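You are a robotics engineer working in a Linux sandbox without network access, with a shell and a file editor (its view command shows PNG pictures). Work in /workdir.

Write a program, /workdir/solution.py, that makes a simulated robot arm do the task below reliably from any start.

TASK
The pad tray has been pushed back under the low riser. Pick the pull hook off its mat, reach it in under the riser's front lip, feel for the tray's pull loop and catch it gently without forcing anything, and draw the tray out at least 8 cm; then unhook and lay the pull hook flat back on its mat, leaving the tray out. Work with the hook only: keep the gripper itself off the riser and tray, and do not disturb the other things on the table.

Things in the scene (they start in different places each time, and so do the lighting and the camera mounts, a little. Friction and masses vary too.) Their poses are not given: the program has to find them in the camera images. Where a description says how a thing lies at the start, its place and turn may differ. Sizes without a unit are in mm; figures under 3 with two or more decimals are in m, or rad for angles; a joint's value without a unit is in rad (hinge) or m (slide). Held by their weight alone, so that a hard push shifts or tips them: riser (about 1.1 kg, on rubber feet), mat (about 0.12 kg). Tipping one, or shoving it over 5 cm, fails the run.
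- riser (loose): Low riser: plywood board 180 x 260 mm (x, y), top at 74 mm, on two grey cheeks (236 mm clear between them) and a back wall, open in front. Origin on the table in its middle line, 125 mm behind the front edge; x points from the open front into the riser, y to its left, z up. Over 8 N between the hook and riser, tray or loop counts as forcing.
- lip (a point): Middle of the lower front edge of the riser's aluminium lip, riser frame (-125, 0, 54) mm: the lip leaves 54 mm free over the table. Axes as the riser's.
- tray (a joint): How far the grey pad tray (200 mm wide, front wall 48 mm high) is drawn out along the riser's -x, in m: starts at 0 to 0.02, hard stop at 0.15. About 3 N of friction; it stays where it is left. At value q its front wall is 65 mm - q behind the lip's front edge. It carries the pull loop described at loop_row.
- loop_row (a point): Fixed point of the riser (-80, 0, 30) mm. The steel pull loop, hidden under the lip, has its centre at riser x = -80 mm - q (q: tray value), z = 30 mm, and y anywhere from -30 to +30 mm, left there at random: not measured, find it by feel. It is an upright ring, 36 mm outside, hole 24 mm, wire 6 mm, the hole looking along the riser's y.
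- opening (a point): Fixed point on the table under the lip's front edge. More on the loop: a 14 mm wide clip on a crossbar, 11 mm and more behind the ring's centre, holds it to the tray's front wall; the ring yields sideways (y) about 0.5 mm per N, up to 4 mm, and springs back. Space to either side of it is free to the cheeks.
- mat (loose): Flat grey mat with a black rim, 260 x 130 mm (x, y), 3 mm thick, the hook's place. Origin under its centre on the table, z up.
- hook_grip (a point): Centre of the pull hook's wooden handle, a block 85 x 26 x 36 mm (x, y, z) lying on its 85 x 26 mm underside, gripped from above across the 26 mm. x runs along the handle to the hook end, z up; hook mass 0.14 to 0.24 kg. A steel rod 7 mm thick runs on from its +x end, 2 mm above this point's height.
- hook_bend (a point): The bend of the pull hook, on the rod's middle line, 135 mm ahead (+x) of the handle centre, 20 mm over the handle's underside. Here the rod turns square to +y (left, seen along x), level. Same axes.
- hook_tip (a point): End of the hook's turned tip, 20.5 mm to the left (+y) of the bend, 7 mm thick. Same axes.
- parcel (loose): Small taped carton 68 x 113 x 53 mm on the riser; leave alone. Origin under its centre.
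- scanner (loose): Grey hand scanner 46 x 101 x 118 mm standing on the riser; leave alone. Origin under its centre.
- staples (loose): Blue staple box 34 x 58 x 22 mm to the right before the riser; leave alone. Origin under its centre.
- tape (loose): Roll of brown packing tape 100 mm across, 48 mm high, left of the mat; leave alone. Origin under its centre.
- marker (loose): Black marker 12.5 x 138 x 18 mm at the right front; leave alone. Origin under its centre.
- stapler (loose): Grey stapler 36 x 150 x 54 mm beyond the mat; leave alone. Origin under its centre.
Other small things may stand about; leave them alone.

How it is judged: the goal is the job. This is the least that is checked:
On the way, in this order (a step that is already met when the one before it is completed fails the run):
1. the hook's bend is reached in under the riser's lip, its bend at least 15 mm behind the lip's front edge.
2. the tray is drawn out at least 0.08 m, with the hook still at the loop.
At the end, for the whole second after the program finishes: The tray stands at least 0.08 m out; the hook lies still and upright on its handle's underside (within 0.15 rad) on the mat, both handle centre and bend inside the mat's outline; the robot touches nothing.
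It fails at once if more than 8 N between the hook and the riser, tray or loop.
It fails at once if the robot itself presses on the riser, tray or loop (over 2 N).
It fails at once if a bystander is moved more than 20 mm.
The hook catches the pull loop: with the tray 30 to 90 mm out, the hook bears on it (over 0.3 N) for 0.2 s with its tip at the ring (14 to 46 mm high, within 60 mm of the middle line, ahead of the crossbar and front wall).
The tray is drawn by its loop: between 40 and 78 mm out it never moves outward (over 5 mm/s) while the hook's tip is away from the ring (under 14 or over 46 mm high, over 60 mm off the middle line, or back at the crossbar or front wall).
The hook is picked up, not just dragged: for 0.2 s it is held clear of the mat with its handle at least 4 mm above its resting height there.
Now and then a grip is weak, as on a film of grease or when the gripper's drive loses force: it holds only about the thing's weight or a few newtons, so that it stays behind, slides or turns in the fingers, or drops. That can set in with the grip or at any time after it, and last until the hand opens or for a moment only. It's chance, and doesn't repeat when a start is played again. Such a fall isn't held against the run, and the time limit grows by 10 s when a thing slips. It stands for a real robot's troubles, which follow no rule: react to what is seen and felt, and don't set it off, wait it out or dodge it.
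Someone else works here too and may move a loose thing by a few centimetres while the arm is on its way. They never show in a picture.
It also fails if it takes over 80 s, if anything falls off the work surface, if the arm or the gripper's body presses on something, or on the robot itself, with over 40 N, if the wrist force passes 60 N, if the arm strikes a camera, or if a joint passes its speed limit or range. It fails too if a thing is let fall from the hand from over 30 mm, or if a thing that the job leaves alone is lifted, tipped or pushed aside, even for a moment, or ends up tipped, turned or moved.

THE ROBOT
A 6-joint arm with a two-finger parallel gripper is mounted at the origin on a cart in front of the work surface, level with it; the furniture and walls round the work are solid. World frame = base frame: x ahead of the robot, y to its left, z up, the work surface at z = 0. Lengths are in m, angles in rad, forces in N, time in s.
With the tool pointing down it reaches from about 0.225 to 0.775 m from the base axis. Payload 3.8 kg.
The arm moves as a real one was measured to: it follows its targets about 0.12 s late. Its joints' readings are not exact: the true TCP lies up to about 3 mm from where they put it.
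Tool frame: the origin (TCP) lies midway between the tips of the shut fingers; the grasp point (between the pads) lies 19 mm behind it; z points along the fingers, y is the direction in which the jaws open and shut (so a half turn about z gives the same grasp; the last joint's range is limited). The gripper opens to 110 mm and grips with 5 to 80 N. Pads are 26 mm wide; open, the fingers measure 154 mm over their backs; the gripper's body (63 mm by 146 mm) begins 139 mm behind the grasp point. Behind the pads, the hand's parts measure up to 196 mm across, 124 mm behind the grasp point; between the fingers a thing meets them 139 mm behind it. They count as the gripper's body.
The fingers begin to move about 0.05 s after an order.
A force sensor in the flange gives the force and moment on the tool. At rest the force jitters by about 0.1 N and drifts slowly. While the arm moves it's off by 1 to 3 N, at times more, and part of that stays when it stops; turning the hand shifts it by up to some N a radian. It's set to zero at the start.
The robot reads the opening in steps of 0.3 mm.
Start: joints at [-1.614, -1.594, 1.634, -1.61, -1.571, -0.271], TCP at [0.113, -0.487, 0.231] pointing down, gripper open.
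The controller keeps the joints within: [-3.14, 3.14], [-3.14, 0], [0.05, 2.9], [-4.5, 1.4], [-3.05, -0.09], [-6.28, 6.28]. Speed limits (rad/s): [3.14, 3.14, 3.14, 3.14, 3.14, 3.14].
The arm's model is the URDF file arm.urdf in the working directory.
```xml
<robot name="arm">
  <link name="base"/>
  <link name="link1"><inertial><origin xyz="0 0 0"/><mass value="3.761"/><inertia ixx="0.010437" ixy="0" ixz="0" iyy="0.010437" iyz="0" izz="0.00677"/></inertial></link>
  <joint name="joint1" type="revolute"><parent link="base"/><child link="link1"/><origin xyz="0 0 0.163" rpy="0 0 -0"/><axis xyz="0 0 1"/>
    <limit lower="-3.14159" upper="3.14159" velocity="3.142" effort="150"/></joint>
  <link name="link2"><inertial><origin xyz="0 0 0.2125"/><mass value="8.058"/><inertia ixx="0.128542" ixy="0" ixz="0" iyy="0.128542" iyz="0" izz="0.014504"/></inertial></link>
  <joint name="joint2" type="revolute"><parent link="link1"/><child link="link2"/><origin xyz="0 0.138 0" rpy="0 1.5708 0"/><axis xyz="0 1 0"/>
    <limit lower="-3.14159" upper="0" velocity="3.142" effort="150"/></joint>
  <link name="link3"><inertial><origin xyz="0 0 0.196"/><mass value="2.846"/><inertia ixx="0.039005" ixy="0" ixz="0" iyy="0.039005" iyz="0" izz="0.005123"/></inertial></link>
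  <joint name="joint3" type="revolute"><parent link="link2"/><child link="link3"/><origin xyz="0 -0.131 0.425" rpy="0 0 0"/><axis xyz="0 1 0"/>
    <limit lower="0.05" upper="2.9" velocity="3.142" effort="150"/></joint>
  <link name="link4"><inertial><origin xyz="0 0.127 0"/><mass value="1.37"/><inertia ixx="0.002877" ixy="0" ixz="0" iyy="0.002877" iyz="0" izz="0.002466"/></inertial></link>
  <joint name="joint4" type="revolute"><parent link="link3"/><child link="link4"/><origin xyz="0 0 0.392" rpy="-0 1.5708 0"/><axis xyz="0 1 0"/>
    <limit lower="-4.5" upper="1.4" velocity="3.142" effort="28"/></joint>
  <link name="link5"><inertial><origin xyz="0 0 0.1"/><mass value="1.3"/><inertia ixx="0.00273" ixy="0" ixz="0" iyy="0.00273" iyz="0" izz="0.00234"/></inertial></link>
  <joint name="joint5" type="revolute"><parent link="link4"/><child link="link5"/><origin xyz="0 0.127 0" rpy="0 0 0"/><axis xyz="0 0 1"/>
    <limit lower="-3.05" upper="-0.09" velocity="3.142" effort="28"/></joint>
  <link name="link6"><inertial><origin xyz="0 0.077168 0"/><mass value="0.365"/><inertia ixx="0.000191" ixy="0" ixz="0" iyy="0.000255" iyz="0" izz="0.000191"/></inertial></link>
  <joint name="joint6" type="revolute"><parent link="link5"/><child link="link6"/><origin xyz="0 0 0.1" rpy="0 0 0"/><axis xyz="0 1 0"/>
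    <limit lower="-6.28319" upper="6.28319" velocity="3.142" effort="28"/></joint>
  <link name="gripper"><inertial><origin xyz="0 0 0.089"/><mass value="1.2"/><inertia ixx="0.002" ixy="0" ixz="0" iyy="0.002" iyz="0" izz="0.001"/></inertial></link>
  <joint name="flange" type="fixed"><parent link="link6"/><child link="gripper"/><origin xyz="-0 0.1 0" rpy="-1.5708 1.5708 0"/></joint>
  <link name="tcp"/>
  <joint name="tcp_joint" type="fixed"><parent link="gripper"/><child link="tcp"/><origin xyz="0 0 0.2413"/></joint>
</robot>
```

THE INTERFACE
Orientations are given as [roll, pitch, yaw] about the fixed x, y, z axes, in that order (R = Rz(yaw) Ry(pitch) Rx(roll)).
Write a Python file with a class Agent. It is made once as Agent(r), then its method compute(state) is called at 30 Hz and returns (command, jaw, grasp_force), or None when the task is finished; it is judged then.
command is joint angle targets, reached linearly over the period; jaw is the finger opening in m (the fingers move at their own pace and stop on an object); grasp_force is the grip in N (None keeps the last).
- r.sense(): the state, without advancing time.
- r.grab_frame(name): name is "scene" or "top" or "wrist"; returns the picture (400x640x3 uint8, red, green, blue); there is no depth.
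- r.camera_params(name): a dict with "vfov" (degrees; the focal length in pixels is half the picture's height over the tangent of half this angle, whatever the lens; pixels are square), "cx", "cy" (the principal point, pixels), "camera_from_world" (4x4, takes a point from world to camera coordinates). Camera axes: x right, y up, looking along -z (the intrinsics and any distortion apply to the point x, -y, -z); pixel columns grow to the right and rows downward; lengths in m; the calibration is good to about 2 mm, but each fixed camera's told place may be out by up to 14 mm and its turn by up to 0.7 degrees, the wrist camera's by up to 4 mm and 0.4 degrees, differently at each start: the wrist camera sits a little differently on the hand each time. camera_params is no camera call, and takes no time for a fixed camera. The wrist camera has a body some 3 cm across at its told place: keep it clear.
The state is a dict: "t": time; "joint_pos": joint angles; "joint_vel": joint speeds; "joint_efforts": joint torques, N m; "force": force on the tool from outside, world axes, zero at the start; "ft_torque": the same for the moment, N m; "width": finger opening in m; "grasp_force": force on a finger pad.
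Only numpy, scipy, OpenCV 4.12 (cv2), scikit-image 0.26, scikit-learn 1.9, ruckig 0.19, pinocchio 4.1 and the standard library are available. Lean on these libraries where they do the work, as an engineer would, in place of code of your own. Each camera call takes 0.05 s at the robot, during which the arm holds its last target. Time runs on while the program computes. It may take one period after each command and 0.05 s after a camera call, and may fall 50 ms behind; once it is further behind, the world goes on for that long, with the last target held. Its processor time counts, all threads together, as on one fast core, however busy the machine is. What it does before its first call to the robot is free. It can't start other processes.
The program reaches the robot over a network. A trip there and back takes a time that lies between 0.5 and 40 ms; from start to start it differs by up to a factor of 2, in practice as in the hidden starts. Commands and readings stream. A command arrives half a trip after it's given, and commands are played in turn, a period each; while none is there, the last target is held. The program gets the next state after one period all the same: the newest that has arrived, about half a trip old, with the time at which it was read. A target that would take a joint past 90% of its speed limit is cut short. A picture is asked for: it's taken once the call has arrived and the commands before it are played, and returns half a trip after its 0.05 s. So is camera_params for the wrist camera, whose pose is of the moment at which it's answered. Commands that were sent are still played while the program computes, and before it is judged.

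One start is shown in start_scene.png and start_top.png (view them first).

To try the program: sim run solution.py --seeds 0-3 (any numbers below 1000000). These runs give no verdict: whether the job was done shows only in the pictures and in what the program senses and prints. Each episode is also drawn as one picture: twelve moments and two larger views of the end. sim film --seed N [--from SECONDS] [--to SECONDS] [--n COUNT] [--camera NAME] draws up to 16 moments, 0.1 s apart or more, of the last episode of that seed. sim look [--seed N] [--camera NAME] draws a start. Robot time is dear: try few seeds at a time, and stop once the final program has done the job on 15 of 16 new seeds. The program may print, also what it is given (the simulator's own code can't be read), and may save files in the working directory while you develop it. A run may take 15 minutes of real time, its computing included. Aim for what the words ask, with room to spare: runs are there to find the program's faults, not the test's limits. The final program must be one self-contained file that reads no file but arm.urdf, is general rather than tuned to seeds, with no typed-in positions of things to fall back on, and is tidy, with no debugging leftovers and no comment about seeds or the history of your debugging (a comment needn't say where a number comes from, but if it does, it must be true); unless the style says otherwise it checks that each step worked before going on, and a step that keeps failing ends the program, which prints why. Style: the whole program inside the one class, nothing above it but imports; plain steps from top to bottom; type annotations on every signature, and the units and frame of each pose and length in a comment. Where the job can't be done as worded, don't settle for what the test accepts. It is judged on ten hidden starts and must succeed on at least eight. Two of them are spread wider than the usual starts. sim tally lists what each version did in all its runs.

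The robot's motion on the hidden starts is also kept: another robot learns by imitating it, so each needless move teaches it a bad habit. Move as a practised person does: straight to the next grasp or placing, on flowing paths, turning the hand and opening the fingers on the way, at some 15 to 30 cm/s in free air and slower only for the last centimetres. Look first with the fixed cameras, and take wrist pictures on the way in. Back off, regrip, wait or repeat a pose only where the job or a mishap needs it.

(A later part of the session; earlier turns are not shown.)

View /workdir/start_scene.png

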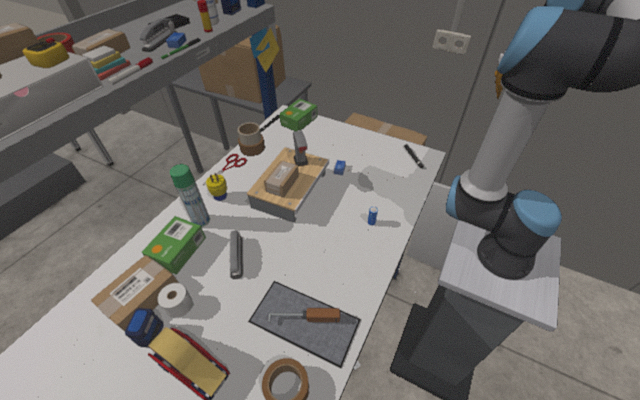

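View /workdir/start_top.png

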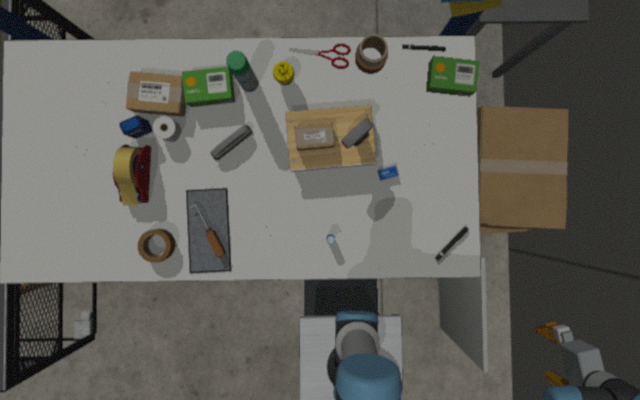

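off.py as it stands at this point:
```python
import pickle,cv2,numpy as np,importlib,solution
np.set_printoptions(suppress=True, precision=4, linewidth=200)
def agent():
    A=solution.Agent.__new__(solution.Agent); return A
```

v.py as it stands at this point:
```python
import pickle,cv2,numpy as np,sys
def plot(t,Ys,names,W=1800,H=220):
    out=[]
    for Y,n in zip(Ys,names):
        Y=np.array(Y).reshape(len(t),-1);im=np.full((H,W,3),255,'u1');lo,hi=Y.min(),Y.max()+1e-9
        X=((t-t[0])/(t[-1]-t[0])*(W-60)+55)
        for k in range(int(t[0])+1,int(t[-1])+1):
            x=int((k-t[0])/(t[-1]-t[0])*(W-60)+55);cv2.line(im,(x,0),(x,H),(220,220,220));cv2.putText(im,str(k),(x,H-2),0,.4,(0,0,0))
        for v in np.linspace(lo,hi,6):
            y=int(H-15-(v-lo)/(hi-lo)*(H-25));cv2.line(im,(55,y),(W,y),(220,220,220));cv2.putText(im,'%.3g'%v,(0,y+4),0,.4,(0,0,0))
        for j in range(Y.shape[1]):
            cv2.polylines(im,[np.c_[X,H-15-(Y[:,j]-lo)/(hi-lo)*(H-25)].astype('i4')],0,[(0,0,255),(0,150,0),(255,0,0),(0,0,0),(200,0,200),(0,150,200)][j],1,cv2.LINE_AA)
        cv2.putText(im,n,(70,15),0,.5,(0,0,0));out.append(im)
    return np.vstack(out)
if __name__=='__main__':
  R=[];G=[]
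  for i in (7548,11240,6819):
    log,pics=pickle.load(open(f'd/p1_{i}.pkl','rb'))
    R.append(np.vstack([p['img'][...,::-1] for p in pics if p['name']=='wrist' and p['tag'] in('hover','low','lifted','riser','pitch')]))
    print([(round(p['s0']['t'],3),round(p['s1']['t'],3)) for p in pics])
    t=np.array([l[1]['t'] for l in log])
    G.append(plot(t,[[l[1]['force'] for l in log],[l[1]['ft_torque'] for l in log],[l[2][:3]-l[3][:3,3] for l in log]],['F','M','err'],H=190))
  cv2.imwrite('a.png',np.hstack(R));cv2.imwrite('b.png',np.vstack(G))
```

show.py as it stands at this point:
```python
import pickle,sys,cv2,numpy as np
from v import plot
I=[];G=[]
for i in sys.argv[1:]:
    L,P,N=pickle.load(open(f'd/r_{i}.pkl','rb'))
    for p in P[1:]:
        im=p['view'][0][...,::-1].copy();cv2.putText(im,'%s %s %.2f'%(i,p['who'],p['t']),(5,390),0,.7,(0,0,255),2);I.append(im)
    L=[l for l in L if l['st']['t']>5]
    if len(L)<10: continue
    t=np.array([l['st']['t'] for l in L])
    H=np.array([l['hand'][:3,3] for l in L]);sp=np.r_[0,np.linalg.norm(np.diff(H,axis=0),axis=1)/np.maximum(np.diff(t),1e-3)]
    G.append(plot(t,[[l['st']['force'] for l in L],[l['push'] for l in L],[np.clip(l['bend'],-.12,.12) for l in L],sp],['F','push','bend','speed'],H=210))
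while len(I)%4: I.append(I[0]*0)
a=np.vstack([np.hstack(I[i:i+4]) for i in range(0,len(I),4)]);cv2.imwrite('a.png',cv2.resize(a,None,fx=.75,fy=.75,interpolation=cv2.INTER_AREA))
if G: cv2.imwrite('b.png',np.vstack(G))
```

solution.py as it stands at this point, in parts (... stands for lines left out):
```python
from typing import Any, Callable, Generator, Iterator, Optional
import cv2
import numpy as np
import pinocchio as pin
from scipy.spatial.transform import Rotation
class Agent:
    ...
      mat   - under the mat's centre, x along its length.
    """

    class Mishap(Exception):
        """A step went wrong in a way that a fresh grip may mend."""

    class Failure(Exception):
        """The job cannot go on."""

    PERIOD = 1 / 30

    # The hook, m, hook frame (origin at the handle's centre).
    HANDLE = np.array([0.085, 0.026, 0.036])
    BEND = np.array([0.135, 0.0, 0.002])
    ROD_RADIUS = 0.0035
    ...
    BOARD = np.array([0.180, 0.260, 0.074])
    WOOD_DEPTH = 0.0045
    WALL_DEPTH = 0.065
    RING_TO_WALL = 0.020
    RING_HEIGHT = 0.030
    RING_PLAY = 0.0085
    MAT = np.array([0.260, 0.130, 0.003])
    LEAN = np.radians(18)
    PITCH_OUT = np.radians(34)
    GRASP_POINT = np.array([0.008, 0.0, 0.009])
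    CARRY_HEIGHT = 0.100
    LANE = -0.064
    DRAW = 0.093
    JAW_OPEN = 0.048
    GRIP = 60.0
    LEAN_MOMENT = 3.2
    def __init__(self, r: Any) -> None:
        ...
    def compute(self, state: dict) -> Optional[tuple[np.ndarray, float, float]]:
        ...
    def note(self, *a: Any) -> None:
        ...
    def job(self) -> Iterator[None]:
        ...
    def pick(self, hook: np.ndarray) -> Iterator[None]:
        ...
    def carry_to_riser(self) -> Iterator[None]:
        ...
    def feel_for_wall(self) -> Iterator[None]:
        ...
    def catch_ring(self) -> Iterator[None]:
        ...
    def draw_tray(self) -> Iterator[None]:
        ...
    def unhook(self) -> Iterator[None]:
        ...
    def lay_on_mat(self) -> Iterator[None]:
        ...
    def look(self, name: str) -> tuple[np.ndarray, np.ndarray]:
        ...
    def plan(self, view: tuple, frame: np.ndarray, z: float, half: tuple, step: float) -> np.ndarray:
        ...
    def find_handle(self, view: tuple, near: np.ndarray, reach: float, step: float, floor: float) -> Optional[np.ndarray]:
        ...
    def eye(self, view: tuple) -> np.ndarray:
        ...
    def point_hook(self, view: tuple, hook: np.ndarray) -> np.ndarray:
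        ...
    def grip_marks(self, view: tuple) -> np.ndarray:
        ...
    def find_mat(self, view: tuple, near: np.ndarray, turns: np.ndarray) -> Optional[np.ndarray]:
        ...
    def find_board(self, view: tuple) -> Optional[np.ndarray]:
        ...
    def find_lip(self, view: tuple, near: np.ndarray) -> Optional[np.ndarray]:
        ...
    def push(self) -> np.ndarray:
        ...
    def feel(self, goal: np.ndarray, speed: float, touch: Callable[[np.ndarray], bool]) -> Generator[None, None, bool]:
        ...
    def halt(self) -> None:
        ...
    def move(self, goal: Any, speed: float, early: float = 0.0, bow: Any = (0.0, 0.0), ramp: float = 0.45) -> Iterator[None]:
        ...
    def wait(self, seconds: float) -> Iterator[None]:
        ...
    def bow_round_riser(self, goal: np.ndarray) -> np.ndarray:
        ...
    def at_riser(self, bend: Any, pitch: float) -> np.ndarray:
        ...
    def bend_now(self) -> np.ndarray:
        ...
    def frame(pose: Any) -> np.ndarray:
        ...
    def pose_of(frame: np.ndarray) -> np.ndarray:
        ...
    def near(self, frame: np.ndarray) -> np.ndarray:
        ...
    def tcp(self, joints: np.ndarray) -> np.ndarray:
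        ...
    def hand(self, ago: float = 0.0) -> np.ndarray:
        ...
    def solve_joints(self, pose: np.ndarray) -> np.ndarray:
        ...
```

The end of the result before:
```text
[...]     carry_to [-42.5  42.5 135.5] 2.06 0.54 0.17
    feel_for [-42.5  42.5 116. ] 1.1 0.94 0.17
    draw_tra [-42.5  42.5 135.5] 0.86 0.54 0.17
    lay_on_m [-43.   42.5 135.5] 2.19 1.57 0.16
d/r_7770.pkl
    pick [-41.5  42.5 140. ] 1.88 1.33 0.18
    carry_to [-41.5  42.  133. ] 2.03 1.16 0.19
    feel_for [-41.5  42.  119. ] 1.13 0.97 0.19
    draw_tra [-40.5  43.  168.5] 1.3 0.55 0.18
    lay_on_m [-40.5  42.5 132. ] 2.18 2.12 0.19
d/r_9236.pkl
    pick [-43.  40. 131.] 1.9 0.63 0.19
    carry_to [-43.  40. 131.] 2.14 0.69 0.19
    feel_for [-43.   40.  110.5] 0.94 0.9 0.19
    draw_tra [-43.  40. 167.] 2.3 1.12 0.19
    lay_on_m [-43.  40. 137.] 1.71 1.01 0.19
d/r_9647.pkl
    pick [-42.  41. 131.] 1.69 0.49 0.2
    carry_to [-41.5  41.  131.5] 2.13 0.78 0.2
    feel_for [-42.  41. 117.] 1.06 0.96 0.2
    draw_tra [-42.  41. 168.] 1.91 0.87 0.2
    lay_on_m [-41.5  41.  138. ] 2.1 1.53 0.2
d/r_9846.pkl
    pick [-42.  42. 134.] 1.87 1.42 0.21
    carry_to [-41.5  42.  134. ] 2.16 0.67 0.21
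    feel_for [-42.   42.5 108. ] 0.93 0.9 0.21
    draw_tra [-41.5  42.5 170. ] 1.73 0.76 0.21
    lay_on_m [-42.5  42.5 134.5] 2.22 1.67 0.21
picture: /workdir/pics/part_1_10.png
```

```bash
cd /workdir; cp solution.py v1.py; cat > solution.py <<'E'
from typing import Any, Generator, Iterator, Optional

import cv2
import numpy as np
import pinocchio as pin
from scipy.ndimage import uniform_filter1d
from scipy.optimize import least_squares


class Agent:
    """Draws the pad tray out from under the riser with the pull hook, and puts the hook back.

    Units are m, rad, N and s throughout. A pose is [x, y, z, yaw, pitch] (pitch positive nose
    down); a frame is the same thing as a 4x4 matrix. Both are in the world frame unless a comment
    says otherwise. The other frames:
      hook  - at the handle's centre, x towards the bend, z up;
      hand  - fixed to the gripper, where the hook frame is when the hook is held as intended;
      riser - on the table under the middle of the lip's front edge, x inward ("depth"), y left;
      mat   - under the mat's centre, x along its length.
    A view is a picture with its 3x4 projection from the world frame to pixels.
    Steps that take time are generators: each `yield` lets one control period pass.
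    """

    class Mishap(Exception):
        """A step went wrong in a way that another try may mend."""

    class Failure(Exception):
        """The job cannot go on."""

    PERIOD = 1 / 30                            # s
    TRIES = 5

    # The things, m.
    HANDLE = np.array([0.085, 0.026, 0.036])   # size, hook frame
    BEND = np.array([0.135, 0.0, 0.002])       # place, hook frame
    ROD_RADIUS = 0.0035
    MAT = np.array([0.260, 0.130, 0.003])      # size, mat frame
    BOARD = np.array([0.180, 0.260, 0.074])    # size and top height, riser frame
    WOOD_DEPTH = 0.0045                        # riser x at which the wood shows behind the lip
    RING_DEPTH = 0.045                         # riser x of the ring's centre, tray fully in
    RING_HEIGHT = 0.030                        # riser z of the ring's centre
    RING_PLAY = 0.0085                         # room of the tip from the middle of the hole
    RING_TO_BAR = 0.013                        # from the ring's centre back to the crossbar

    # The way of working. The hook works nose down, its handle high over small things on the
    # table. The hand leans back on the handle, so it stands upright and sees the lip meanwhile.
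    LEAN = np.radians(18)                      # rad, also the hook's pitch under the lip
    PITCH_OUT = np.radians(34)                 # rad, the hook's pitch with the tray out
    GRASP_POINT = np.array([0.012, 0, 0.009])  # m, hand frame, near the centre of mass
    CARRY_HEIGHT = 0.100                       # m, world z of the level hook on its way
    LOOK_HEIGHT = 0.085                        # m, of the hand over the lying hook
    LANE = -0.064                              # m, riser y of the bend going in, right of the ring
    DOORSTEP = -0.014                          # m, riser x at which the bend clears the lip
    DRAW = 0.093                               # m, tray value aimed at
    DRAWN = 0.086                              # m, least tray value accepted
    JAW_WIDE, JAW_NARROW = 0.110, 0.048        # m, finger opening for looking and for grasping
    GRIP_FIRM, GRIP_LIGHT = 60.0, 10.0         # N, for working and for setting down

    # The force sensor, as measured on this arm.
    SENSOR_TO_TCP = 0.34                       # m along the tool's z, lever of the moment read
    LEAN_MOMENT = 3.2                          # N m, of hand and hook with the tool's z level
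    PICTURE_AGE = 0.05                         # s, of a picture when its call returns

    def __init__(self, r: Any) -> None:
        cv2.setNumThreads(1)
        self.model = pin.buildModelFromUrdf("arm.urdf")
        self.data = self.model.createData()
        self.tcp_id = self.model.getFrameId("tcp")
        self.hand_from_tcp = self.frame([0, 0, 0, 0, np.pi - self.LEAN])
        self.hand_from_tcp[:3, 3] = self.GRASP_POINT + 0.019 * self.hand_from_tcp[:3, 2]

        self.r = r
        self.state = r.sense()
        self.cameras = {name: r.camera_params(name) for name in ("top", "wrist")}
        self.camera_from_hand = self.cameras["wrist"]["camera_from_world"] @ self.hand()

        self.joints = np.array(self.state["joint_pos"])  # rad, last ordered
        self.pose = self.pose_of(self.hand())            # hand pose last ordered
        self.goal = self.pose.copy()                     # hand pose when all strokes are done
        self.strokes: list[list[np.ndarray]] = []        # pose steps still to add, one a period
        self.jaw, self.squeeze = self.JAW_WIDE, self.GRIP_FIRM

        self.hook = self.mat = self.riser = np.eye(4)    # frames, set from the pictures
        self.top_error: Optional[np.ndarray] = None      # m, world: wrist less top camera's places
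        self.grip = "open"                               # or "firm", "loose", "lost"
        self.gripped = self.held = np.eye(4)             # hook in the hand frame: at first, now
        self.marks = np.zeros(3)                         # m, hand x of handle ends and tip, at first
        self.weak_for, self.faltered = 0.0, False        # s of low pad force; any since gripping
        self.tray = 0.020                                # m, the most the tray can be out
        self.hooked = self.drawn = False
        self.steps = self.job()

    def compute(self, state: dict) -> Optional[tuple[np.ndarray, float, float]]:
        """Runs the job for one period; returns joint targets (rad), opening (m) and grip (N)."""
        self.state = state
        try:
            next(self.steps)
        except StopIteration:
            return None
        except self.Failure as reason:
            print(f"Stopped: {reason}.")
            return None
        for stroke in self.strokes:
            self.pose = self.pose + stroke.pop(0)
        self.strokes = [stroke for stroke in self.strokes if stroke]
        self.joints = self.solve_joints(self.pose)
        return self.joints, self.jaw, self.squeeze

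    # ------------------------------------------------------------------ the job

    def job(self) -> Iterator[None]:
        """The steps in order. After a mishap it goes on from wherever things then stand."""
        self.survey()
        for _ in range(self.TRIES):
            try:
                if self.grip == "loose":
                    self.measure_grip(self.look("wrist"))
                    yield from self.lay_on_mat()
                    yield from self.let_go()
                if self.grip == "lost":
                    yield from self.let_go()
                if self.grip == "open":
                    yield from self.reach_for_hook()
                    yield from self.close_on_hook()
                if not self.drawn:
                    yield from self.carry_to_riser()
                    ring_depth = yield from self.feel_for_crossbar()
                    free = yield from self.feel_for_ring(ring_depth)
                    yield from self.draw_tray(free)
                yield from self.lay_on_mat()
                yield from self.let_go()
                self.check_hook_on_mat()
                print("Done: the tray is out and the hook is back on its mat.")
                return
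            except self.Mishap as mishap:
                print(f"At {self.state['t']:.1f} s: {mishap}.")
                yield from self.brake()
        raise self.Failure(f"{self.TRIES} tries went wrong, for the reasons above")

    def survey(self) -> None:
        """Finds the hook, mat and riser roughly, with the top camera."""
        view = self.look("top")
        self.hook = self.find_hook_from_above(view)
        self.mat = self.need(self.find_mat(view, self.hook, np.pi / 2), "the mat")
        self.riser = self.need(self.find_board(view), "the riser")

    def reach_for_hook(self) -> Iterator[None]:
        """Swings over the hook and comes down round its handle, steered by two wrist pictures."""
        self.jaw, self.held = self.JAW_WIDE, np.eye(4)
        over = self.hand_pose(self.hook, self.LOOK_HEIGHT)
        middle = (self.goal + over)[:2] / 2
        far = np.linalg.norm(over[:2] - self.goal[:2]) > 0.3
        bow = middle * max(0.0, 0.42 / np.linalg.norm(middle) - 1) * far  # m, keeps off the base
        yield from self.move(over, 0.30, early=0.1, bow=bow, ramp=0.6 if far else 0.3)

        expected = self.hook
        self.see_hook()
        if self.top_error is None:
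            error = self.hook[:3, 3] - expected[:3, 3]
            self.top_error = error * (np.linalg.norm(error) < 0.022)  # more: the hook was moved
            self.mat[:3, 3] += self.top_error
            self.riser[:3, 3] += self.top_error

        self.jaw = self.JAW_NARROW
        for _ in range(3):
            yield from self.move(self.hand_pose(self.hook, 0.040), 0.15, early=0.1, ramp=0.3)
            expected = self.hook
            self.see_hook()
            if np.abs(self.hand_pose(self.hook) - self.hand_pose(expected))[:3].max() < 0.008:
                break
        resting = self.state["force"][2]
        for _ in self.move(self.hand_pose(self.hook), 0.10, ramp=0.3):
            if self.state["force"][2] - resting > 10:
                self.halt()
                self.grip = "lost"
                raise self.Mishap("the fingers came down on something")
            yield

    def close_on_hook(self) -> Iterator[None]:
        """Grips the handle and notes how it sits; the top camera checks the riser meanwhile."""
        self.jaw, self.squeeze = 0.0, self.GRIP_FIRM
        yield from self.wait(0.1)
        board = self.find_board(self.look("top"))
        if board is not None and self.tray_untouched():
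            self.riser = self.frame([*self.top_error, 0, 0]) @ board
        yield from self.wait(0.2)
        for _ in range(2):
            if self.state["grasp_force"] < 0.6 * self.GRIP_FIRM:
                print(f"At {self.state['t']:.1f} s: the grip is weak, closing afresh.")
                self.jaw = self.JAW_NARROW
                yield from self.wait(0.35)
                self.jaw = 0.0
                yield from self.wait(0.45)

        picture = self.look("wrist")[0]
        side = self.handle_side(picture)
        ends = None if side is None else self.handle_ends(picture, side)
        if ends is None or abs(self.state["width"] - self.HANDLE[1]) > 0.006:
            self.grip = "lost"
            raise self.Mishap("the fingers did not close across the upright handle")
        self.marks = np.append(ends, ends[1] + 1.1 * (ends[1] - ends[0]))
        self.gripped = self.held = self.frame([ends.mean(), side, 0, 0, 0])
        self.grip, self.weak_for, self.faltered = "firm", 0.0, False

    def carry_to_riser(self) -> Iterator[None]:
        """Brings the hook before the lip, and there measures the lip and the hook in the hand."""
        yield from self.lift_clear()
        depth = min(-0.035, self.RING_DEPTH - self.tray - 0.060)  # m, riser x
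        for _ in range(3):
            front = self.at_riser([depth, self.LANE, self.CARRY_HEIGHT], pitch=0.0)
            yield from self.move(front, 0.27, bow=self.bow_round_riser(front))
            view = self.look("wrist")
            lip = self.find_lip(view) if self.tray_untouched() else self.riser
            if lip is not None:
                break
            board = self.need(self.find_board(self.look("top")), "the riser")
            self.riser = self.frame([*self.top_error, 0, 0]) @ board
            depth += 0.008
        self.riser = self.need(lip, "the riser's lip")
        tip_seen = self.measure_grip(view, with_tip=True)
        if self.faltered and not tip_seen or self.slipped(0.008):
            self.grip = "loose"
            raise self.Mishap("the hook has slipped in the fingers")

    def feel_for_crossbar(self) -> Generator[None, None, float]:
        """Reaches in beside the ring and touches the crossbar; returns the ring's riser x, m."""
        height = self.RING_HEIGHT - 0.001
        touch = self.RING_TO_BAR - self.ROD_RADIUS  # m, from the ring's centre to the touching bend
        start = self.RING_DEPTH - self.tray + touch - 0.010
        outside = self.at_riser([min(start, self.DOORSTEP), self.LANE, height])
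        yield from self.move(outside, 0.14, early=0.25)
        yield from self.move(self.at_riser([start, self.LANE, height]), 0.07, ramp=0.3)
        lip = self.find_lip(self.look("wrist")) if self.tray_untouched() else None
        self.riser = self.riser if lip is None else lip

        # Stop short of where a tray fully in would be: it could not yield to the touch.
        limit = self.RING_DEPTH + touch - 0.0045
        free = yield from self.feel(self.at_riser([limit, self.LANE, height]), 0.014, axis=0)
        return limit - touch + 0.002 if free is None else self.bend()[0] - touch

    def feel_for_ring(self, depth: float) -> Generator[None, None, np.ndarray]:
        """Slides the tip left through the ring at riser x `depth` (m) until the rod meets it.

        Returns the `push` read just before, with the hook free.
        """
        beside = self.at_riser([depth, self.LANE, self.RING_HEIGHT])
        yield from self.move(beside, 0.05, early=0.1, ramp=0.25)
        free = yield from self.feel(self.at_riser([depth, 0.036, self.RING_HEIGHT]), 0.020, axis=1)
        if free is None:
            raise self.Mishap("the ring was not felt")
        return free

    def draw_tray(self, free: np.ndarray) -> Iterator[None]:
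        """Pulls the tray out, minding its drag over the `free` push (N) and the grip."""
        depth, side, _ = self.bend() - [0, 0.002, 0]  # m, riser frame, the rod just off the ring
        end = min(self.RING_DEPTH - self.DRAW - self.RING_PLAY, depth - self.RING_PLAY - 0.003)
        ease = self.at_riser([depth - 0.005, side, self.RING_HEIGHT])
        yield from self.move(ease, 0.03, early=0.15, ramp=0.2)

        slack, looked = 0, False
        for _ in self.move(self.at_riser([end, side, self.RING_HEIGHT]), 0.05, ramp=0.5):
            drag, reached = self.push() - free, self.bend()[0]
            if drag[0] > 1.0:
                self.hooked, slack = True, 0
                self.tray = max(self.tray, self.RING_DEPTH - self.RING_PLAY - reached + 0.008)
            elif reached < depth - 2 * self.RING_PLAY:
                slack += 1
            if np.linalg.norm(drag) > 6.0:
                self.halt()
                raise self.Mishap("the tray resists")
            if slack > 3 or not looked and reached < depth - 0.022:
                looked = True
                self.measure_grip(self.look("wrist"))
                if self.slipped(0.008):
                    self.grip = "loose"
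                    raise self.Mishap("the hook slides in the fingers")
                if slack > 3:
                    self.hooked = False
                    raise self.Mishap("the hook is not in the ring")
            yield

        bearing = (self.push() - free)[0] > 1.0
        self.measure_grip(self.look("wrist"))
        self.drawn = bearing and self.RING_DEPTH - self.RING_PLAY - self.bend()[0] > self.DRAWN
        if not self.drawn:
            self.grip = "loose" if self.slipped(0.004) else "firm"
            raise self.Mishap("the tray did not come far enough")

    def lift_clear(self) -> Iterator[None]:
        """Takes the hook up to carrying height, first out of the ring and from under the lip."""
        hook = self.pose_of(np.linalg.inv(self.riser) @ self.frame(self.goal) @ self.held)
        turn, pitch = hook[3:]
        depth, side, height = self.bend(self.frame(self.goal))  # m, riser frame
        if height < 0.06 and abs(side) < self.BOARD[1] / 2 and depth > -0.08:
            height = max(height, 0.024)
            if self.hooked:
                depth += 0.005
                eased = self.at_riser([depth, side, height], pitch, turn)
                yield from self.move(eased, 0.04, early=0.2, ramp=0.2)
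            if side > self.LANE + 0.005:
                side = max(side - 0.026, self.LANE)
                beside = self.at_riser([depth, side, height], pitch, turn)
                yield from self.move(beside, 0.07, early=0.15, ramp=0.25)
            if depth > self.DOORSTEP:
                depth = self.DOORSTEP
                outside = self.at_riser([depth, side, height], None, turn)
                yield from self.move(outside, 0.08, early=0.15, ramp=0.3)
            depth -= 0.012
        self.hooked = False
        up = self.at_riser([depth, side, self.CARRY_HEIGHT], 0.0, turn)
        yield from self.move(up, 0.17, early=0.3, ramp=0.35)

    def lay_on_mat(self) -> Iterator[None]:
        """Carries the hook to the middle of the mat and sets it down by feel."""
        yield from self.lift_clear()
        if self.mat[:3, 0] @ self.frame(self.goal)[:3, 0] < 0:
            self.mat = self.mat @ self.frame([0, 0, 0, np.pi, 0])
        place = self.frame([-0.048, 0, self.MAT[2] + self.HANDLE[2] / 2, 0, 0])  # mat frame
        over = self.hand_pose(self.mat @ place, self.CARRY_HEIGHT - place[2, 3])
        yield from self.move(over, 0.27, early=0.05, bow=self.bow_round_riser(over))

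        view = self.look("wrist")
        self.measure_grip(view)
        self.mat = self.need(self.find_mat(view, self.mat, np.radians(21)), "the mat")
        self.hook = self.mat @ place
        if np.linalg.norm((self.hand_pose(self.hook) - self.goal)[:2]) > 0.02:
            over = self.hand_pose(self.hook, self.CARRY_HEIGHT - place[2, 3])
            yield from self.move(over, 0.15, early=0.3, ramp=0.3)
        yield from self.move(self.hand_pose(self.hook, 0.008), 0.16, early=0.15, ramp=0.35)

        # A light grip lets the hook settle flat on the hard mat.
        self.grip, self.squeeze = "open", self.GRIP_LIGHT
        lifts = []  # N, world z
        for _ in self.move(self.hand_pose(self.hook, -0.003), 0.02, early=-0.1, ramp=0.15):
            lifts.append(self.state["force"][2])
            if len(lifts) > 5 and lifts[-1] - np.median(lifts) > 3.5:
                self.halt()
                break
            yield

    def let_go(self) -> Iterator[None]:
        """Opens the fingers, rises, and looks where the hook lies."""
        dropped = self.grip == "lost"
        self.grip, self.jaw, self.held, self.hooked = "open", self.JAW_NARROW, np.eye(4), False
        yield from self.wait(0.3)
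        height = self.MAT[2] + self.HANDLE[2] / 2 + self.LOOK_HEIGHT  # m, world z
        up = np.array([*self.goal[:2], height + 0.04 * dropped, self.goal[3], 0.0])
        yield from self.move(up, 0.18, ramp=0.3)
        if dropped:
            self.hook, self.jaw = self.frame(up), self.JAW_WIDE
            yield from self.wait(0.4)
        self.see_hook()

    def check_hook_on_mat(self) -> None:
        """Raises a mishap unless the handle's centre and the bend were seen well on the mat."""
        points = np.linalg.inv(self.mat) @ self.hook @ np.array([[0, 0, 0, 1], [*self.BEND, 1]]).T
        if np.any(np.abs(points[:2].T) > self.MAT[:2] / 2 - 0.015):
            raise self.Mishap("the hook does not lie on the mat")

    def tray_untouched(self) -> bool:
        """Whether the tray is still hidden under the lip."""
        return self.tray < 0.03

    def need(self, found: Optional[np.ndarray], name: str) -> np.ndarray:
        """Passes on a frame that was found; ends the program if it was not."""
        if found is None:
            raise self.Failure(f"{name} cannot be seen")
        return found

    # ------------------------------------------------------------------ finding things

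    def look(self, name: str) -> tuple[np.ndarray, np.ndarray]:
        """Takes a view with the named camera."""
        picture = self.r.grab_frame(name)
        self.state = self.r.sense()
        camera_from_world = self.cameras[name]["camera_from_world"]
        if name == "wrist":
            camera_from_world = self.camera_from_hand @ np.linalg.inv(self.hand(self.PICTURE_AGE))
        return picture, self.lens(name, picture) @ camera_from_world[:3]

    def lens(self, name: str, picture: np.ndarray) -> np.ndarray:
        """The 3x3 projection from the named camera's frame to pixels."""
        camera = self.cameras[name]
        focal = picture.shape[0] / 2 / np.tan(np.radians(camera["vfov"]) / 2)
        return np.array([[focal, 0, -camera["cx"]], [0, -focal, -camera["cy"]], [0, 0, -1]])

    @staticmethod
    def eye(view: tuple) -> np.ndarray:
        """The camera's place, m, homogeneous, in the frame that the view projects from."""
        return np.append(np.linalg.solve(view[1][:, :3], -view[1][:, 3]), 1)

    @staticmethod
    def plan(view: tuple, frame: np.ndarray, z: float, half: tuple, step: float) -> np.ndarray:
        """Redraws the plane at height `z` of `frame` out to +-`half`, `step` a pixel (all m).

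        Columns run along x and rows along y; values are white-balanced log colours.
        """
        picture, projection = view
        grid = np.array([[step, 0, -half[0]], [0, step, -half[1]], [0, 0, z], [0, 0, 1]])
        size = (round(2 * half[0] / step) + 1, round(2 * half[1] / step) + 1)
        flat = cv2.warpPerspective(picture, projection @ frame @ grid, size,
                                   flags=cv2.INTER_LINEAR | cv2.WARP_INVERSE_MAP,
                                   borderMode=cv2.BORDER_REPLICATE)
        sample = np.log(picture[::8, ::8].reshape(-1, 3) + 4.0)
        bright = sample[sample[:, 1] >= np.median(sample[:, 1])]
        cast = np.median(bright - bright[:, 1:2], axis=0).astype(np.float32)
        return np.log(cv2.GaussianBlur(flat.astype(np.float32), (0, 0), 0.7) + 4) - cast

    @staticmethod
    def tints(colours: np.ndarray) -> tuple[np.ndarray, np.ndarray]:
        """Red over green and green over blue of a plan; shadows change neither much."""
        return colours[..., 0] - colours[..., 1], colours[..., 1] - colours[..., 2]

    def on_table(self, frame: np.ndarray) -> np.ndarray:
        """The level frame on the table under `frame`."""
        return self.frame(self.pose_of(frame) * [1, 1, 0, 1, 0])

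    def see_hook(self) -> None:
        """Updates the lying hook's frame from the wrist camera, or else from the top camera."""
        mat = np.linalg.inv(self.mat) @ self.hook[:, 3]  # m, mat frame
        floor = self.MAT[2] * np.all(np.abs(mat[:2]) < self.MAT[:2] / 2 + 0.01)
        hook = self.find_hook(self.look("wrist"), self.hook, 0.16, 0.001, floor)
        if hook is None and self.jaw < self.JAW_WIDE:
            self.grip = "lost"
            raise self.Mishap("the hook is not between the fingers")
        if hook is None:
            self.hook = self.find_hook_from_above(self.look("top"))
            raise self.Mishap("the hook is not where it was")
        self.hook = hook

    def find_hook_from_above(self, view: tuple) -> np.ndarray:
        """The hook's frame, sought all round under the top camera."""
        under = self.frame([*self.eye(view)[:2], 0, 0, 0])
        return self.need(self.find_hook(view, under, 0.5, 0.003, self.MAT[2]), "the hook")

    def find_hook(self, view: tuple, near: np.ndarray, reach: float, step: float,
                  floor: float) -> Optional[np.ndarray]:
        """The frame of the hook lying at world z `floor` within `reach` of `near` (m).

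        The handle is the reddest brown patch of its size; `step` (m) is the resolution.
        """
        base = self.on_table(near)
        top = floor + self.HANDLE[2] - 0.002
        red, yellow = self.tints(self.plan(view, base, top, (reach, reach), step))
        brown = ((red > 0.17) & (yellow > 0.1) & (yellow < 2 * red)).astype(np.uint8)
        brown = cv2.morphologyEx(brown, cv2.MORPH_OPEN, np.ones((3, 3)))
        hook, reddest = None, 0.0
        for outline in cv2.findContours(brown, cv2.RETR_EXTERNAL, cv2.CHAIN_APPROX_NONE)[0]:
            moments = cv2.moments(outline)
            if moments["m00"] * step ** 2 < 0.0012:
                continue
            turn = np.arctan2(2 * moments["mu11"], moments["mu20"] - moments["mu02"]) / 2
            axes = self.frame([0, 0, 0, turn, 0])[:2, :2]
            points = (outline[:, 0] * step - reach) @ axes  # m, along and across the patch
            low, high, half = points.min(0), points.max(0), self.HANDLE[:2] / 2
            redness = red[cv2.drawContours(np.zeros_like(brown), [outline], 0, 1, -1) > 0].mean()
            if np.abs(high - low - 2 * half).sum() < 0.03 and redness > reddest:
                # The side facing the camera widens the patch: the far edge is the true one.
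                eye = (np.linalg.inv(base) @ self.eye(view))[:2] @ axes
                centre = np.select([eye < low, eye > high], [high - half, low + half],
                                   (low + high) / 2)
                hook = base @ self.frame([*axes @ centre, floor + self.HANDLE[2] / 2, turn, 0])
                reddest = redness
        if hook is None:
            return None
        ways = [hook, hook @ self.frame([0, 0, 0, np.pi, 0])]
        return max(ways, key=lambda way: self.rod_contrast(view, way))

    def rod_contrast(self, view: tuple, hook: np.ndarray) -> float:
        """How plainly a light or dark line shows where the rod of this hook frame would be."""
        middle = hook @ self.frame([0.09, 0, 0, 0, 0])
        grey = self.plan(view, middle, self.BEND[2], (0.03, 0.02), 0.001).mean(2)
        right, left = grey[7:-7] - grey[:-14], grey[7:-7] - grey[14:]
        light = np.median(np.minimum(left, right), axis=1).max()
        dark = np.median(np.minimum(-left, -right), axis=1).max()
        return 1.5 * light + dark

    def find_mat(self, view: tuple, near: np.ndarray, swing: float) -> Optional[np.ndarray]:
        """The mat's frame, by its black rim, close to `near` and within `swing` rad of its yaw."""
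        step, reach, radius = 0.003, 0.25, 50  # m a pixel, m, pixels
        base = self.on_table(near)
        grey = self.plan(view, base, self.MAT[2], (reach, reach), step).mean(2)
        rim = np.minimum(cv2.morphologyEx(grey, cv2.MORPH_BLACKHAT, np.ones((5, 5))), 0.25)
        corners = np.array([[1, 1], [1, -1], [-1, -1], [-1, 1]]) * (self.MAT[:2] / 2 - 0.002)
        mat, best = None, 0.035
        for turn in np.arange(-swing, swing + 0.01, np.radians(3)):
            outline = np.zeros((2 * radius + 1, 2 * radius + 1), np.float32)
            turned = corners @ self.frame([0, 0, 0, turn, 0])[:2, :2].T / step + radius
            cv2.polylines(outline, [np.round(turned).astype(np.int32)], True, 1.0)
            match = cv2.matchTemplate(rim, outline / outline.sum(), cv2.TM_CCORR)
            _, score, _, spot = cv2.minMaxLoc(match)
            if score > best:
                mat = base @ self.frame([*(np.array(spot) + radius) * step - reach, 0, turn, 0])
                best = score
        return mat

    def find_board(self, view: tuple) -> Optional[np.ndarray]:
        """The riser's frame from the top camera: a wood-coloured patch of the board's size."""
        step, half = 0.003, (0.48, 0.54)  # m
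        base = self.frame([*self.eye(view)[:2], 0, 0, 0])
        red, yellow = self.tints(self.plan(view, base, self.BOARD[2], half, step))
        wood = (red + yellow > 0.22).astype(np.uint8)
        riser, least = None, 0.06
        for outline in cv2.findContours(wood, cv2.RETR_EXTERNAL, cv2.CHAIN_APPROX_SIMPLE)[0]:
            centre, size, degrees = cv2.minAreaRect(outline)
            misfit = np.abs(np.sort(size) * step - self.BOARD[:2]).sum()
            if misfit < least:
                turn = np.radians((degrees + 90 * (size[0] > size[1]) + 90) % 180 - 90)
                middle = base @ self.frame([*np.array(centre) * step - half, 0, turn, 0])
                riser, least = middle @ self.frame([-self.BOARD[0] / 2, 0, 0, 0, 0]), misfit
        return riser

    def find_lip(self, view: tuple) -> Optional[np.ndarray]:
        """The riser's frame from the wrist camera, by the front edge and corners of the wood."""
        step, half = 0.001, (0.09, 0.22)  # m
        red, yellow = self.tints(self.plan(view, self.riser, self.BOARD[2], half, step))
        wood = ((red + yellow > 0.2) & (yellow > 0.1) & (red < 0.27)).astype(np.uint8)
        wood = cv2.morphologyEx(wood, cv2.MORPH_OPEN, np.ones((5, 5)))
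        wood = cv2.morphologyEx(wood, cv2.MORPH_CLOSE, np.ones((21, 1)))
        count, labels, stats, _ = cv2.connectedComponentsWithStats(wood)
        if count < 2 or stats[1:, cv2.CC_STAT_AREA].max() < 2000:
            return None
        wood = labels == 1 + stats[1:, cv2.CC_STAT_AREA].argmax()
        rows = np.flatnonzero(wood.any(1))
        rows = rows[len(rows) // 10:-len(rows) // 10]
        edge = np.column_stack([wood[rows].argmax(1) - 0.5, rows]).astype(np.float32)
        line = cv2.fitLine(edge, cv2.DIST_HUBER, 0, 0.01, 0.001).ravel()
        front = self.frame([*line[2:] * step - half, 0, np.arctan2(-line[0] * np.sign(line[1]),
                                                                    abs(line[1])), 0])
        points = (np.argwhere(wood)[:, ::-1] * step - half - front[:2, 3]) @ front[:2, :2]
        across = points[(points[:, 0] > 0.003) & (points[:, 0] < 0.015), 1]  # m, along the edge
        if across.size == 0 or abs(np.ptp(across) - self.BOARD[1]) > 0.016:
            return None
        middle = (across.min() + across.max()) / 2
        return self.riser @ front @ self.frame([-self.WOOD_DEPTH, middle, 0, 0, 0])

    # ------------------------------------------------------------------ the hook in the hand

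    def hand_plan(self, picture: np.ndarray, centre: tuple, half: tuple) -> np.ndarray:
        """A plan of a wrist picture round `centre` (m, hand frame), half a millimetre a pixel."""
        view = picture, self.lens("wrist", picture) @ self.camera_from_hand[:3]
        return self.plan(view, self.frame([*centre, 0, 0]), 0.0, half, 0.0005)

    def handle_side(self, picture: np.ndarray) -> Optional[float]:
        """Hand y (m) at which the handle shows ahead of the fingers: the camera's side error."""
        red, _ = self.tints(self.hand_plan(picture, (0.033, 0, 0.014), (0.002, 0.025)))
        rows = np.flatnonzero(np.median(red, axis=1) > 0.17)
        return float(np.clip(rows.mean() * 0.0005 - 0.025, -0.005, 0.005)) if rows.size else None

    def handle_ends(self, picture: np.ndarray, side: float) -> Optional[np.ndarray]:
        """Hand x (m) at which the handle's rear and front top edges show."""
        red, _ = self.tints(self.hand_plan(picture, (0, side - 0.004, 0.014), (0.11, 0.003)))
        red = np.median(red, axis=0)
        runs = np.flatnonzero(np.diff(np.r_[0, red > max(np.sort(red)[-80] / 2, 0.12), 0]))
        runs = runs.reshape(-1, 2)
        if runs.size == 0:
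            return None
        return (runs[np.diff(runs).argmax()] - 0.5) * 0.0005 - 0.11

    def tip_place(self, picture: np.ndarray, side: float) -> Optional[float]:
        """Hand x (m) at which the turned tip shows: a shaded bar on the left where the rod ends."""
        grey = self.hand_plan(picture, (self.BEND[0], side, self.BEND[2]), (0.05, 0.04)).mean(2)
        rise = np.roll(grey, -2, axis=1) - np.roll(grey, 4, axis=1)
        right, left, beyond = (np.median(rise[a:b], 0) for a, b in ((44, 64), (90, 118), (136, 156)))
        bar = left - np.maximum(0, np.maximum(right, beyond))
        rod = np.ptp(uniform_filter1d(grey[70:91], 7, axis=1), axis=0)
        rod = uniform_filter1d(np.minimum(rod / 0.2, 1), 17)
        score = (np.minimum(bar / 0.3, 1 + bar / 3) + np.roll(rod, 16) - np.roll(rod, -22))[25:-30]
        places = self.BEND[0] - 0.05 + (25 + np.arange(score.size)) * 0.0005
        score += 0.4 * (np.abs(places - self.marks[2]) < 0.003)
        return places[score.argmax()] if score.max() > 1.7 else None

    def measure_grip(self, view: tuple, with_tip: bool = False) -> bool:
        """Updates the hook's frame in the hand from a wrist view; says if the tip was seen."""
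        side = self.gripped[1, 3]
        seen = self.handle_ends(view[0], side)
        if seen is None:
            return False
        tip = self.tip_place(view[0], side) if with_tip else None
        seen = seen if tip is None else np.append(seen, tip)
        count = len(seen)
        if np.all(np.abs(seen - self.marks[:count]) < [0.0011, 0.0011, 0.0016][:count]):
            return tip is not None

        eye = np.linalg.inv(self.camera_from_hand)[:3, 3]  # m, hand frame
        heights = np.array([0.014, 0.014, self.BEND[2]])   # m, hand z of the marks
        points = np.array([self.marks, np.zeros(3), heights, np.ones(3)])[:, :count]
        before = self.pose_of(self.held @ np.linalg.inv(self.gripped))[[0, 2, 4]]

        def misfit(slip: np.ndarray) -> np.ndarray:
            """In mm, for a slip along hand x and z (m) and in pitch (rad)."""
            x, _, z, _ = self.frame([slip[0], 0, slip[1], 0, slip[2]]) @ points
            shown = eye[0] + (x - eye[0]) * (heights[:count] - eye[2]) / (z - eye[2])
            return np.append(1000 * (shown - seen), (slip - before) * [10, 120, 8])

        slip = least_squares(misfit, before, x_scale=[0.001, 0.001, 0.01], max_nfev=10).x
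        self.held = self.frame([slip[0], 0, slip[1], 0, slip[2]]) @ self.gripped
        return tip is not None

    def slipped(self, limit: float) -> bool:
        """Whether the handle has moved in the fingers by over `limit` (m), or turned far."""
        slip = self.pose_of(np.linalg.inv(self.gripped) @ self.held)
        return np.linalg.norm(slip[:3]) > limit or abs(slip[4]) > np.radians(8)

    def watch_grip(self) -> None:
        """Raises a mishap when the hook is gone, or when the grip stays too weak to pull with."""
        if self.grip in ("firm", "loose") and self.state["width"] < self.HANDLE[1] / 2:
            self.grip = "lost"
            raise self.Mishap("the hook has dropped out of the fingers")
        weak = self.state["grasp_force"] < 0.6 * self.GRIP_FIRM
        self.weak_for = self.weak_for + self.PERIOD if weak else 0.0
        self.faltered |= weak
        if self.grip == "firm" and not self.drawn and self.weak_for > 0.3:
            self.grip = "loose"
            raise self.Mishap("the grip has gone weak")

    # ------------------------------------------------------------------ feeling and moving

    def push(self) -> np.ndarray:
        """Level force on the bend (N, riser x and y), plus a steady offset.

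        It comes from the wrist moment, which on this long lever is far quieter than the force.
        """
        tool = self.hand() @ self.hand_from_tcp
        weight = self.LEAN_MOMENT * np.cross(tool[:3, 2], [0, 0, -1])
        moment = self.riser[:3, :3].T @ (self.state["ft_torque"] - weight)
        lever = tool[2, 3] - self.SENSOR_TO_TCP * tool[2, 2] - self.bend()[2]  # m, upright
        return np.array([-moment[1], moment[0]]) / lever

    def feel(self, goal: np.ndarray, speed: float,
             axis: int) -> Generator[None, None, Optional[np.ndarray]]:
        """Creeps to the hand pose `goal` at `speed` (m/s) until pushed back along a riser axis.

        Returns the `push` of just before the touch, or None if nothing was touched.
        """
        felt = []
        for _ in self.move(goal, speed, early=-0.15, ramp=0.15):
            felt.append(self.push())
            if len(felt) > 12:
                free = np.median(felt[max(6, len(felt) - 20):-4], axis=0)
                if (free - felt[-1])[axis] > 0.6:
                    self.halt()
                    return free
            yield
        return None

    def move(self, goal: np.ndarray, speed: float, early: float = 0.0, bow: Any = (0.0, 0.0),
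             ramp: float = 0.45) -> Iterator[None]:
        """Adds a smooth stroke to the hand pose `goal`, at up to `speed` (m/s).

        It speeds up and slows down over `ramp` s, and its middle is set off by `bow` (m, world x
        and y). Returns `early` s before the end, so that the next stroke blends into this one.
        """
        change = goal - self.goal
        self.goal = goal.copy()
        length = max(np.linalg.norm(change[:3]), self.BEND[0] * abs(change[4]))
        duration = max(length / speed, abs(change[3]) / 1.5, self.PERIOD)
        rate = np.convolve(np.ones(int(np.ceil(duration / self.PERIOD))),
                           np.hanning(round(ramp / self.PERIOD) + 2)[1:-1])
        share = np.append(0, np.cumsum(rate) / rate.sum())
        self.strokes.append(list(np.diff(self.curve(change, bow, share), axis=0)))
        yield from self.wait(max(map(len, self.strokes)) * self.PERIOD - early)

    @staticmethod
    def curve(change: np.ndarray, bow: Any, share: np.ndarray) -> np.ndarray:
        """Pose offsets at each `share` (0 to 1) of a stroke by `change`, bowed by `bow` (m)."""
        return np.outer(share, change) + np.outer(4 * share * (1 - share), [*bow, 0, 0, 0])

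    def bow_round_riser(self, goal: np.ndarray) -> np.ndarray:
        """The least bow (m, world) that keeps the bend off the riser on the way to `goal`."""
        for offset in np.arange(0, 0.13, 0.01):
            bow = -offset * self.riser[:2, 0]
            poses = self.goal + self.curve(goal - self.goal, bow, np.linspace(0.05, 0.95, 12))
            depth, side, _ = np.array([self.bend(self.frame(pose)) for pose in poses]).T
            if not np.any((depth > -0.010) & (np.abs(side) < self.BOARD[1] / 2 + 0.02)):
                break
        return bow

    def wait(self, seconds: float) -> Iterator[None]:
        """Lets the strokes run for `seconds`, watching the grip."""
        for _ in range(round(seconds / self.PERIOD)):
            self.watch_grip()
            yield

    def halt(self) -> None:
        """Stops a slow move at once, at the pose that the hand has reached."""
        self.strokes = []
        self.pose = self.unwrapped(self.hand())
        self.goal = self.pose.copy()

    def brake(self) -> Iterator[None]:
        """Gives up the strokes under way and slows to a stop."""
        step = sum((stroke[0] for stroke in self.strokes), np.zeros(5))
        self.strokes = [list(np.outer(np.linspace(1, 0, 8)[1:], step))]
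        self.goal = self.pose + np.sum(self.strokes[0], axis=0)
        while self.strokes:
            yield

    # ------------------------------------------------------------------ geometry

    @staticmethod
    def frame(pose: Any) -> np.ndarray:
        """The frame of a pose."""
        frame = np.eye(4)
        frame[:3, :3] = pin.rpy.rpyToMatrix(0.0, float(pose[4]), float(pose[3]))
        frame[:3, 3] = pose[:3]
        return frame

    @staticmethod
    def pose_of(frame: np.ndarray) -> np.ndarray:
        """The pose of a frame."""
        yaw, pitch = np.arctan2(frame[1, 0], frame[0, 0]), -np.arcsin(frame[2, 0])
        return np.array([*frame[:3, 3], yaw, pitch])

    def unwrapped(self, hand: np.ndarray) -> np.ndarray:
        """The pose of a hand frame, its yaw within half a turn of the present goal's."""
        pose = self.pose_of(hand)
        pose[3] = self.goal[3] + (pose[3] - self.goal[3] + np.pi) % (2 * np.pi) - np.pi
        return pose

    def hand_pose(self, hook: np.ndarray, above: float = 0.0) -> np.ndarray:
        """The hand pose that holds the hook at the frame `hook`, raised by `above` (m)."""
        return self.unwrapped(hook @ np.linalg.inv(self.held)) + [0, 0, above, 0, 0]

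    def at_riser(self, bend: Any, pitch: Optional[float] = None, turn: float = 0.0) -> np.ndarray:
        """The hand pose that puts the bend at `bend` (m), with `pitch` and `turn` (riser frame).

        With no pitch given, the hook is the steeper the farther out it is.
        """
        if pitch is None:
            pitch = np.interp(bend[0], [-0.055, 0.025], [self.PITCH_OUT, self.LEAN])
        hook = self.riser @ self.frame([*bend, turn, pitch]) @ self.frame([*-self.BEND, 0, 0])
        return self.hand_pose(hook)

    def bend(self, hand: Optional[np.ndarray] = None) -> np.ndarray:
        """The bend's place (m, riser frame) for a hand frame, by default the measured one."""
        hand = self.hand() if hand is None else hand
        return (np.linalg.inv(self.riser) @ hand @ self.held @ [*self.BEND, 1])[:3]

    def hand(self, ago: float = 0.0) -> np.ndarray:
        """The measured hand frame, `ago` s before the latest reading."""
        joints = np.array(self.state["joint_pos"]) - ago * np.array(self.state["joint_vel"])
        return self.tcp(joints) @ np.linalg.inv(self.hand_from_tcp)

    def tcp(self, joints: np.ndarray) -> np.ndarray:
        """The tool frame at these joint angles (rad)."""
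        pin.framesForwardKinematics(self.model, self.data, joints)
        return self.data.oMf[self.tcp_id].homogeneous.copy()

    def solve_joints(self, pose: np.ndarray) -> np.ndarray:
        """Joint angles (rad) for a hand pose, by Newton steps from the last ones."""
        target = self.frame(pose) @ self.hand_from_tcp
        joints = self.joints.copy()
        for _ in range(3):
            tool = self.tcp(joints)
            error = np.append(target[:3, 3] - tool[:3, 3], pin.log3(target[:3, :3] @ tool[:3, :3].T))
            jacobian = pin.computeFrameJacobian(self.model, self.data, joints, self.tcp_id,
                                                pin.LOCAL_WORLD_ALIGNED)
            joints += np.linalg.solve(jacobian, error)
        return joints
E
cat > wrap.txt <<'E'


import pickle, time, traceback, sys
np.set_printoptions(suppress=True, precision=4, linewidth=200)
Base = Agent
class Agent(Base):
    def __init__(s, r):
        super().__init__(r)
        s.id=int(abs(s.cameras['top']['camera_from_world'][0,3])*1e5); print('id',s.id)
        s.f=open('d/r_%d.log'%s.id,'wb',buffering=0); s.wk=False; s.mx=0
    def where(s):
        g=s.steps; n=[]
        while g is not None and hasattr(g,'gi_code'):
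            n.append(g.gi_code.co_name); g=g.gi_yieldfrom
        return n
    def note(s,*a): print('  %.2f'%s.state['t'],*a)
    def look(s,name):
        v=super().look(name)
        pickle.dump(('P',dict(name=name,view=v,t=s.state['t'],state=s.state,hand=s.hand(),who=sys._getframe(1).f_code.co_name,riser=s.riser,mat=s.mat,hook=s.hook,cfh=s.camera_from_hand,cams=s.cameras,marks=s.marks,gripped=s.gripped)),s.f); return v
    def measure_grip(s,v,with_tip=False):
        h=s.held; o=super().measure_grip(v,with_tip)
        if h is not s.held or with_tip and not o: s.note('grip',sys._getframe(1).f_code.co_name,s.pose_of(np.linalg.inv(s.gripped)@s.held),'tip',o)
        return o
    def find_lip(s,v):
        o=super().find_lip(v); s.note('lip',None if o is None else s.pose_of(np.linalg.inv(s.riser)@o)[[0,1,3]]); return o
    def see_hook(s):
        h=s.hook; super().see_hook(); d=s.pose_of(np.linalg.inv(h)@s.hook)[[0,1,3]]
        if np.abs(d[:2]).max()>.016 or abs(d[2])>.1: s.note('hook moved',d)
    def find_mat(s,v,n,w):
        o=super().find_mat(v,n,w)
        if o is not None and w<1 and np.linalg.norm((o-n)[:2,3])>.012: s.note('mat moved',s.pose_of(np.linalg.inv(n)@o))
        return o
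    def feel(s,g,v,axis):
        o=yield from super().feel(g,v,axis); s.note('feel',axis,o is not None,s.bend()); return o
    def compute(s,st):
        t0=time.process_time()
        try: o=super().compute(st)
        except Exception: traceback.print_exc(file=sys.stdout); o=None
        dt=time.process_time()-t0
        if dt>.06 and st['t']>.5: print('slow',round(dt,3),st['t'])
        wk=s.grip in('firm','loose') and st['grasp_force']<45
        if wk!=s.wk: s.note('WEAK' if wk else 'unweak',round(st['grasp_force']),s.where()[1:2]); s.wk=wk
        pickle.dump(('L',dict(st=s.state,pose=s.pose.copy(),hand=s.hand(),where=s.where(),push=s.push(),bend=s.bend(),jaw=s.jaw,grip=s.grip)),s.f)
        return o
E
cat > run.sh <<'E'
cat solution.py wrap.txt $2 > dev.py; sim run dev.py --seeds $1 | tee -a all.log | grep -v -e "printed:" | sed 's/(forces smoothed.*limit)//'
E
cat >> off.py <<'E'
def load(i):
    f=open(f'd/r_{i}.log','rb');D={'L':[],'P':[]}
    try:
        while 1: k,v=pickle.load(f);D[k].append(v)
    except Exception: pass
    return D['L'],D['P']
E
cat > show.py <<'E'
from off import *
import sys
from v import plot
I=[];G=[];A=agent()
import pinocchio as pin
A.model=pin.buildModelFromUrdf('arm.urdf');A.data=A.model.createData();fid=A.model.getFrameId('tcp')
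for i in sys.argv[1:]:
    L,P=load(i)
    for p in P[1:]:
        im=p['view'][0][...,::-1].copy();cv2.putText(im,'%s %s %.2f'%(i,p['who'],p['t']),(5,390),0,.8,(0,0,255),2);I.append(im)
    t=np.array([l['st']['t'] for l in L])
    sp=[np.linalg.norm((pin.computeFrameJacobian(A.model,A.data,l['st']['joint_pos'],fid,pin.LOCAL_WORLD_ALIGNED)@l['st']['joint_vel'])[:3]) for l in L]
    G.append(plot(t,[[np.clip([*l['push'],l['st']['force'][2]],-8,8) for l in L],[[*np.clip(l['bend'],-.12,.12),l['st']['grasp_force']/600] for l in L],sp],['push,Fz '+i,'bend,grip','speed'],H=190))
while len(I)%5: I.append(I[0]*0)
a=np.vstack([np.hstack(I[i:i+5]) for i in range(0,len(I),5)]);cv2.imwrite('a.png',cv2.resize(a,None,fx=.6,fy=.6,interpolation=cv2.INTER_AREA))
cv2.imwrite('b.png',np.vstack(G))
E
bash run.sh 20,23,25,10
```

```text
seed 20: ran (22.18 s, 0.08 s of it while the program computed)
  peaks : {'wrist_N': 18.73, 'joint_speed': 0.41}
    id 7548
      7.46 lip [-0.0038  0.      0.0363]
      9.00 lip [ 0.0003  0.0005 -0.0002]
      10.90 feel 0 True [ 0.0476 -0.064   0.0288]
      13.07 feel 1 True [ 0.038  -0.0312  0.0299]
      18.15 mat moved [ 0.059   0.005   0.      0.0524 -0.    ]
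    Done: the tray is out and the hook is back on its mat.
seed 23: ran (22.81 s, 0.07 s of it while the program computed)
  peaks : {'wrist_N': 20.05, 'joint_speed': 0.42}
    id 5961
      7.28 lip [0.0009 0.0012 0.0232]
      8.83 lip [-0.0019  0.0016 -0.0073]
      10.73 feel 0 False [ 0.0497 -0.064   0.0288]
      14.00 feel 1 True [ 0.0424 -0.0083  0.0298]
    Done: the tray is out and the hook is back on its mat.
seed 25: ran (24.82 s, 0.07 s of it while the program computed)
  peaks : {'wrist_N': 14.05, 'joint_speed': 0.42}
    id 6406
      6.57 WEAK 44 ['carry_to_riser']
      8.08 lip [-0.004 -0.007  0.   ]
      9.62 lip [-0.001   0.0005  0.    ]
      11.56 feel 0 True [ 0.0493 -0.064   0.0287]
      15.86 feel 1 True [0.0397 0.0116 0.0298]
      16.84 grip draw_tray [ 0.0024  0.     -0.0019  0.     -0.0103] tip False
      17.04 unweak 60 ['draw_tray']
      18.36 grip draw_tray [ 0.0034  0.     -0.0022  0.     -0.0118] tip False
      21.20 grip lay_on_mat [ 0.0032  0.     -0.0013  0.     -0.0071] tip False
    Done: the tray is out and the hook is back on its mat.
seed 10: ran (24.01 s, 0.08 s of it while the program computed)
  peaks : {'wrist_N': 18.1, 'joint_speed': 0.45}
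    id 9647
      7.62 lip [-0.0014 -0.0021  0.0448]
      9.15 lip [-0.0005  0.0005 -0.0342]
      10.75 feel 0 True [ 0.0469 -0.0639  0.0288]
      15.02 feel 1 True [0.0373 0.0111 0.0298]
      19.99 mat moved [ 0.056  -0.001   0.      0.0524 -0.    ]
    Done: the tray is out and the hook is back on its mat.
seed 10 drawn, picture: /workdir/pics/film_30_10.png
seed 20 drawn, picture: /workdir/pics/film_30_20.png
seed 23 drawn, picture: /workdir/pics/film_30_23.png
seed 25 drawn, picture: /workdir/pics/film_30_25.png
4 run
```

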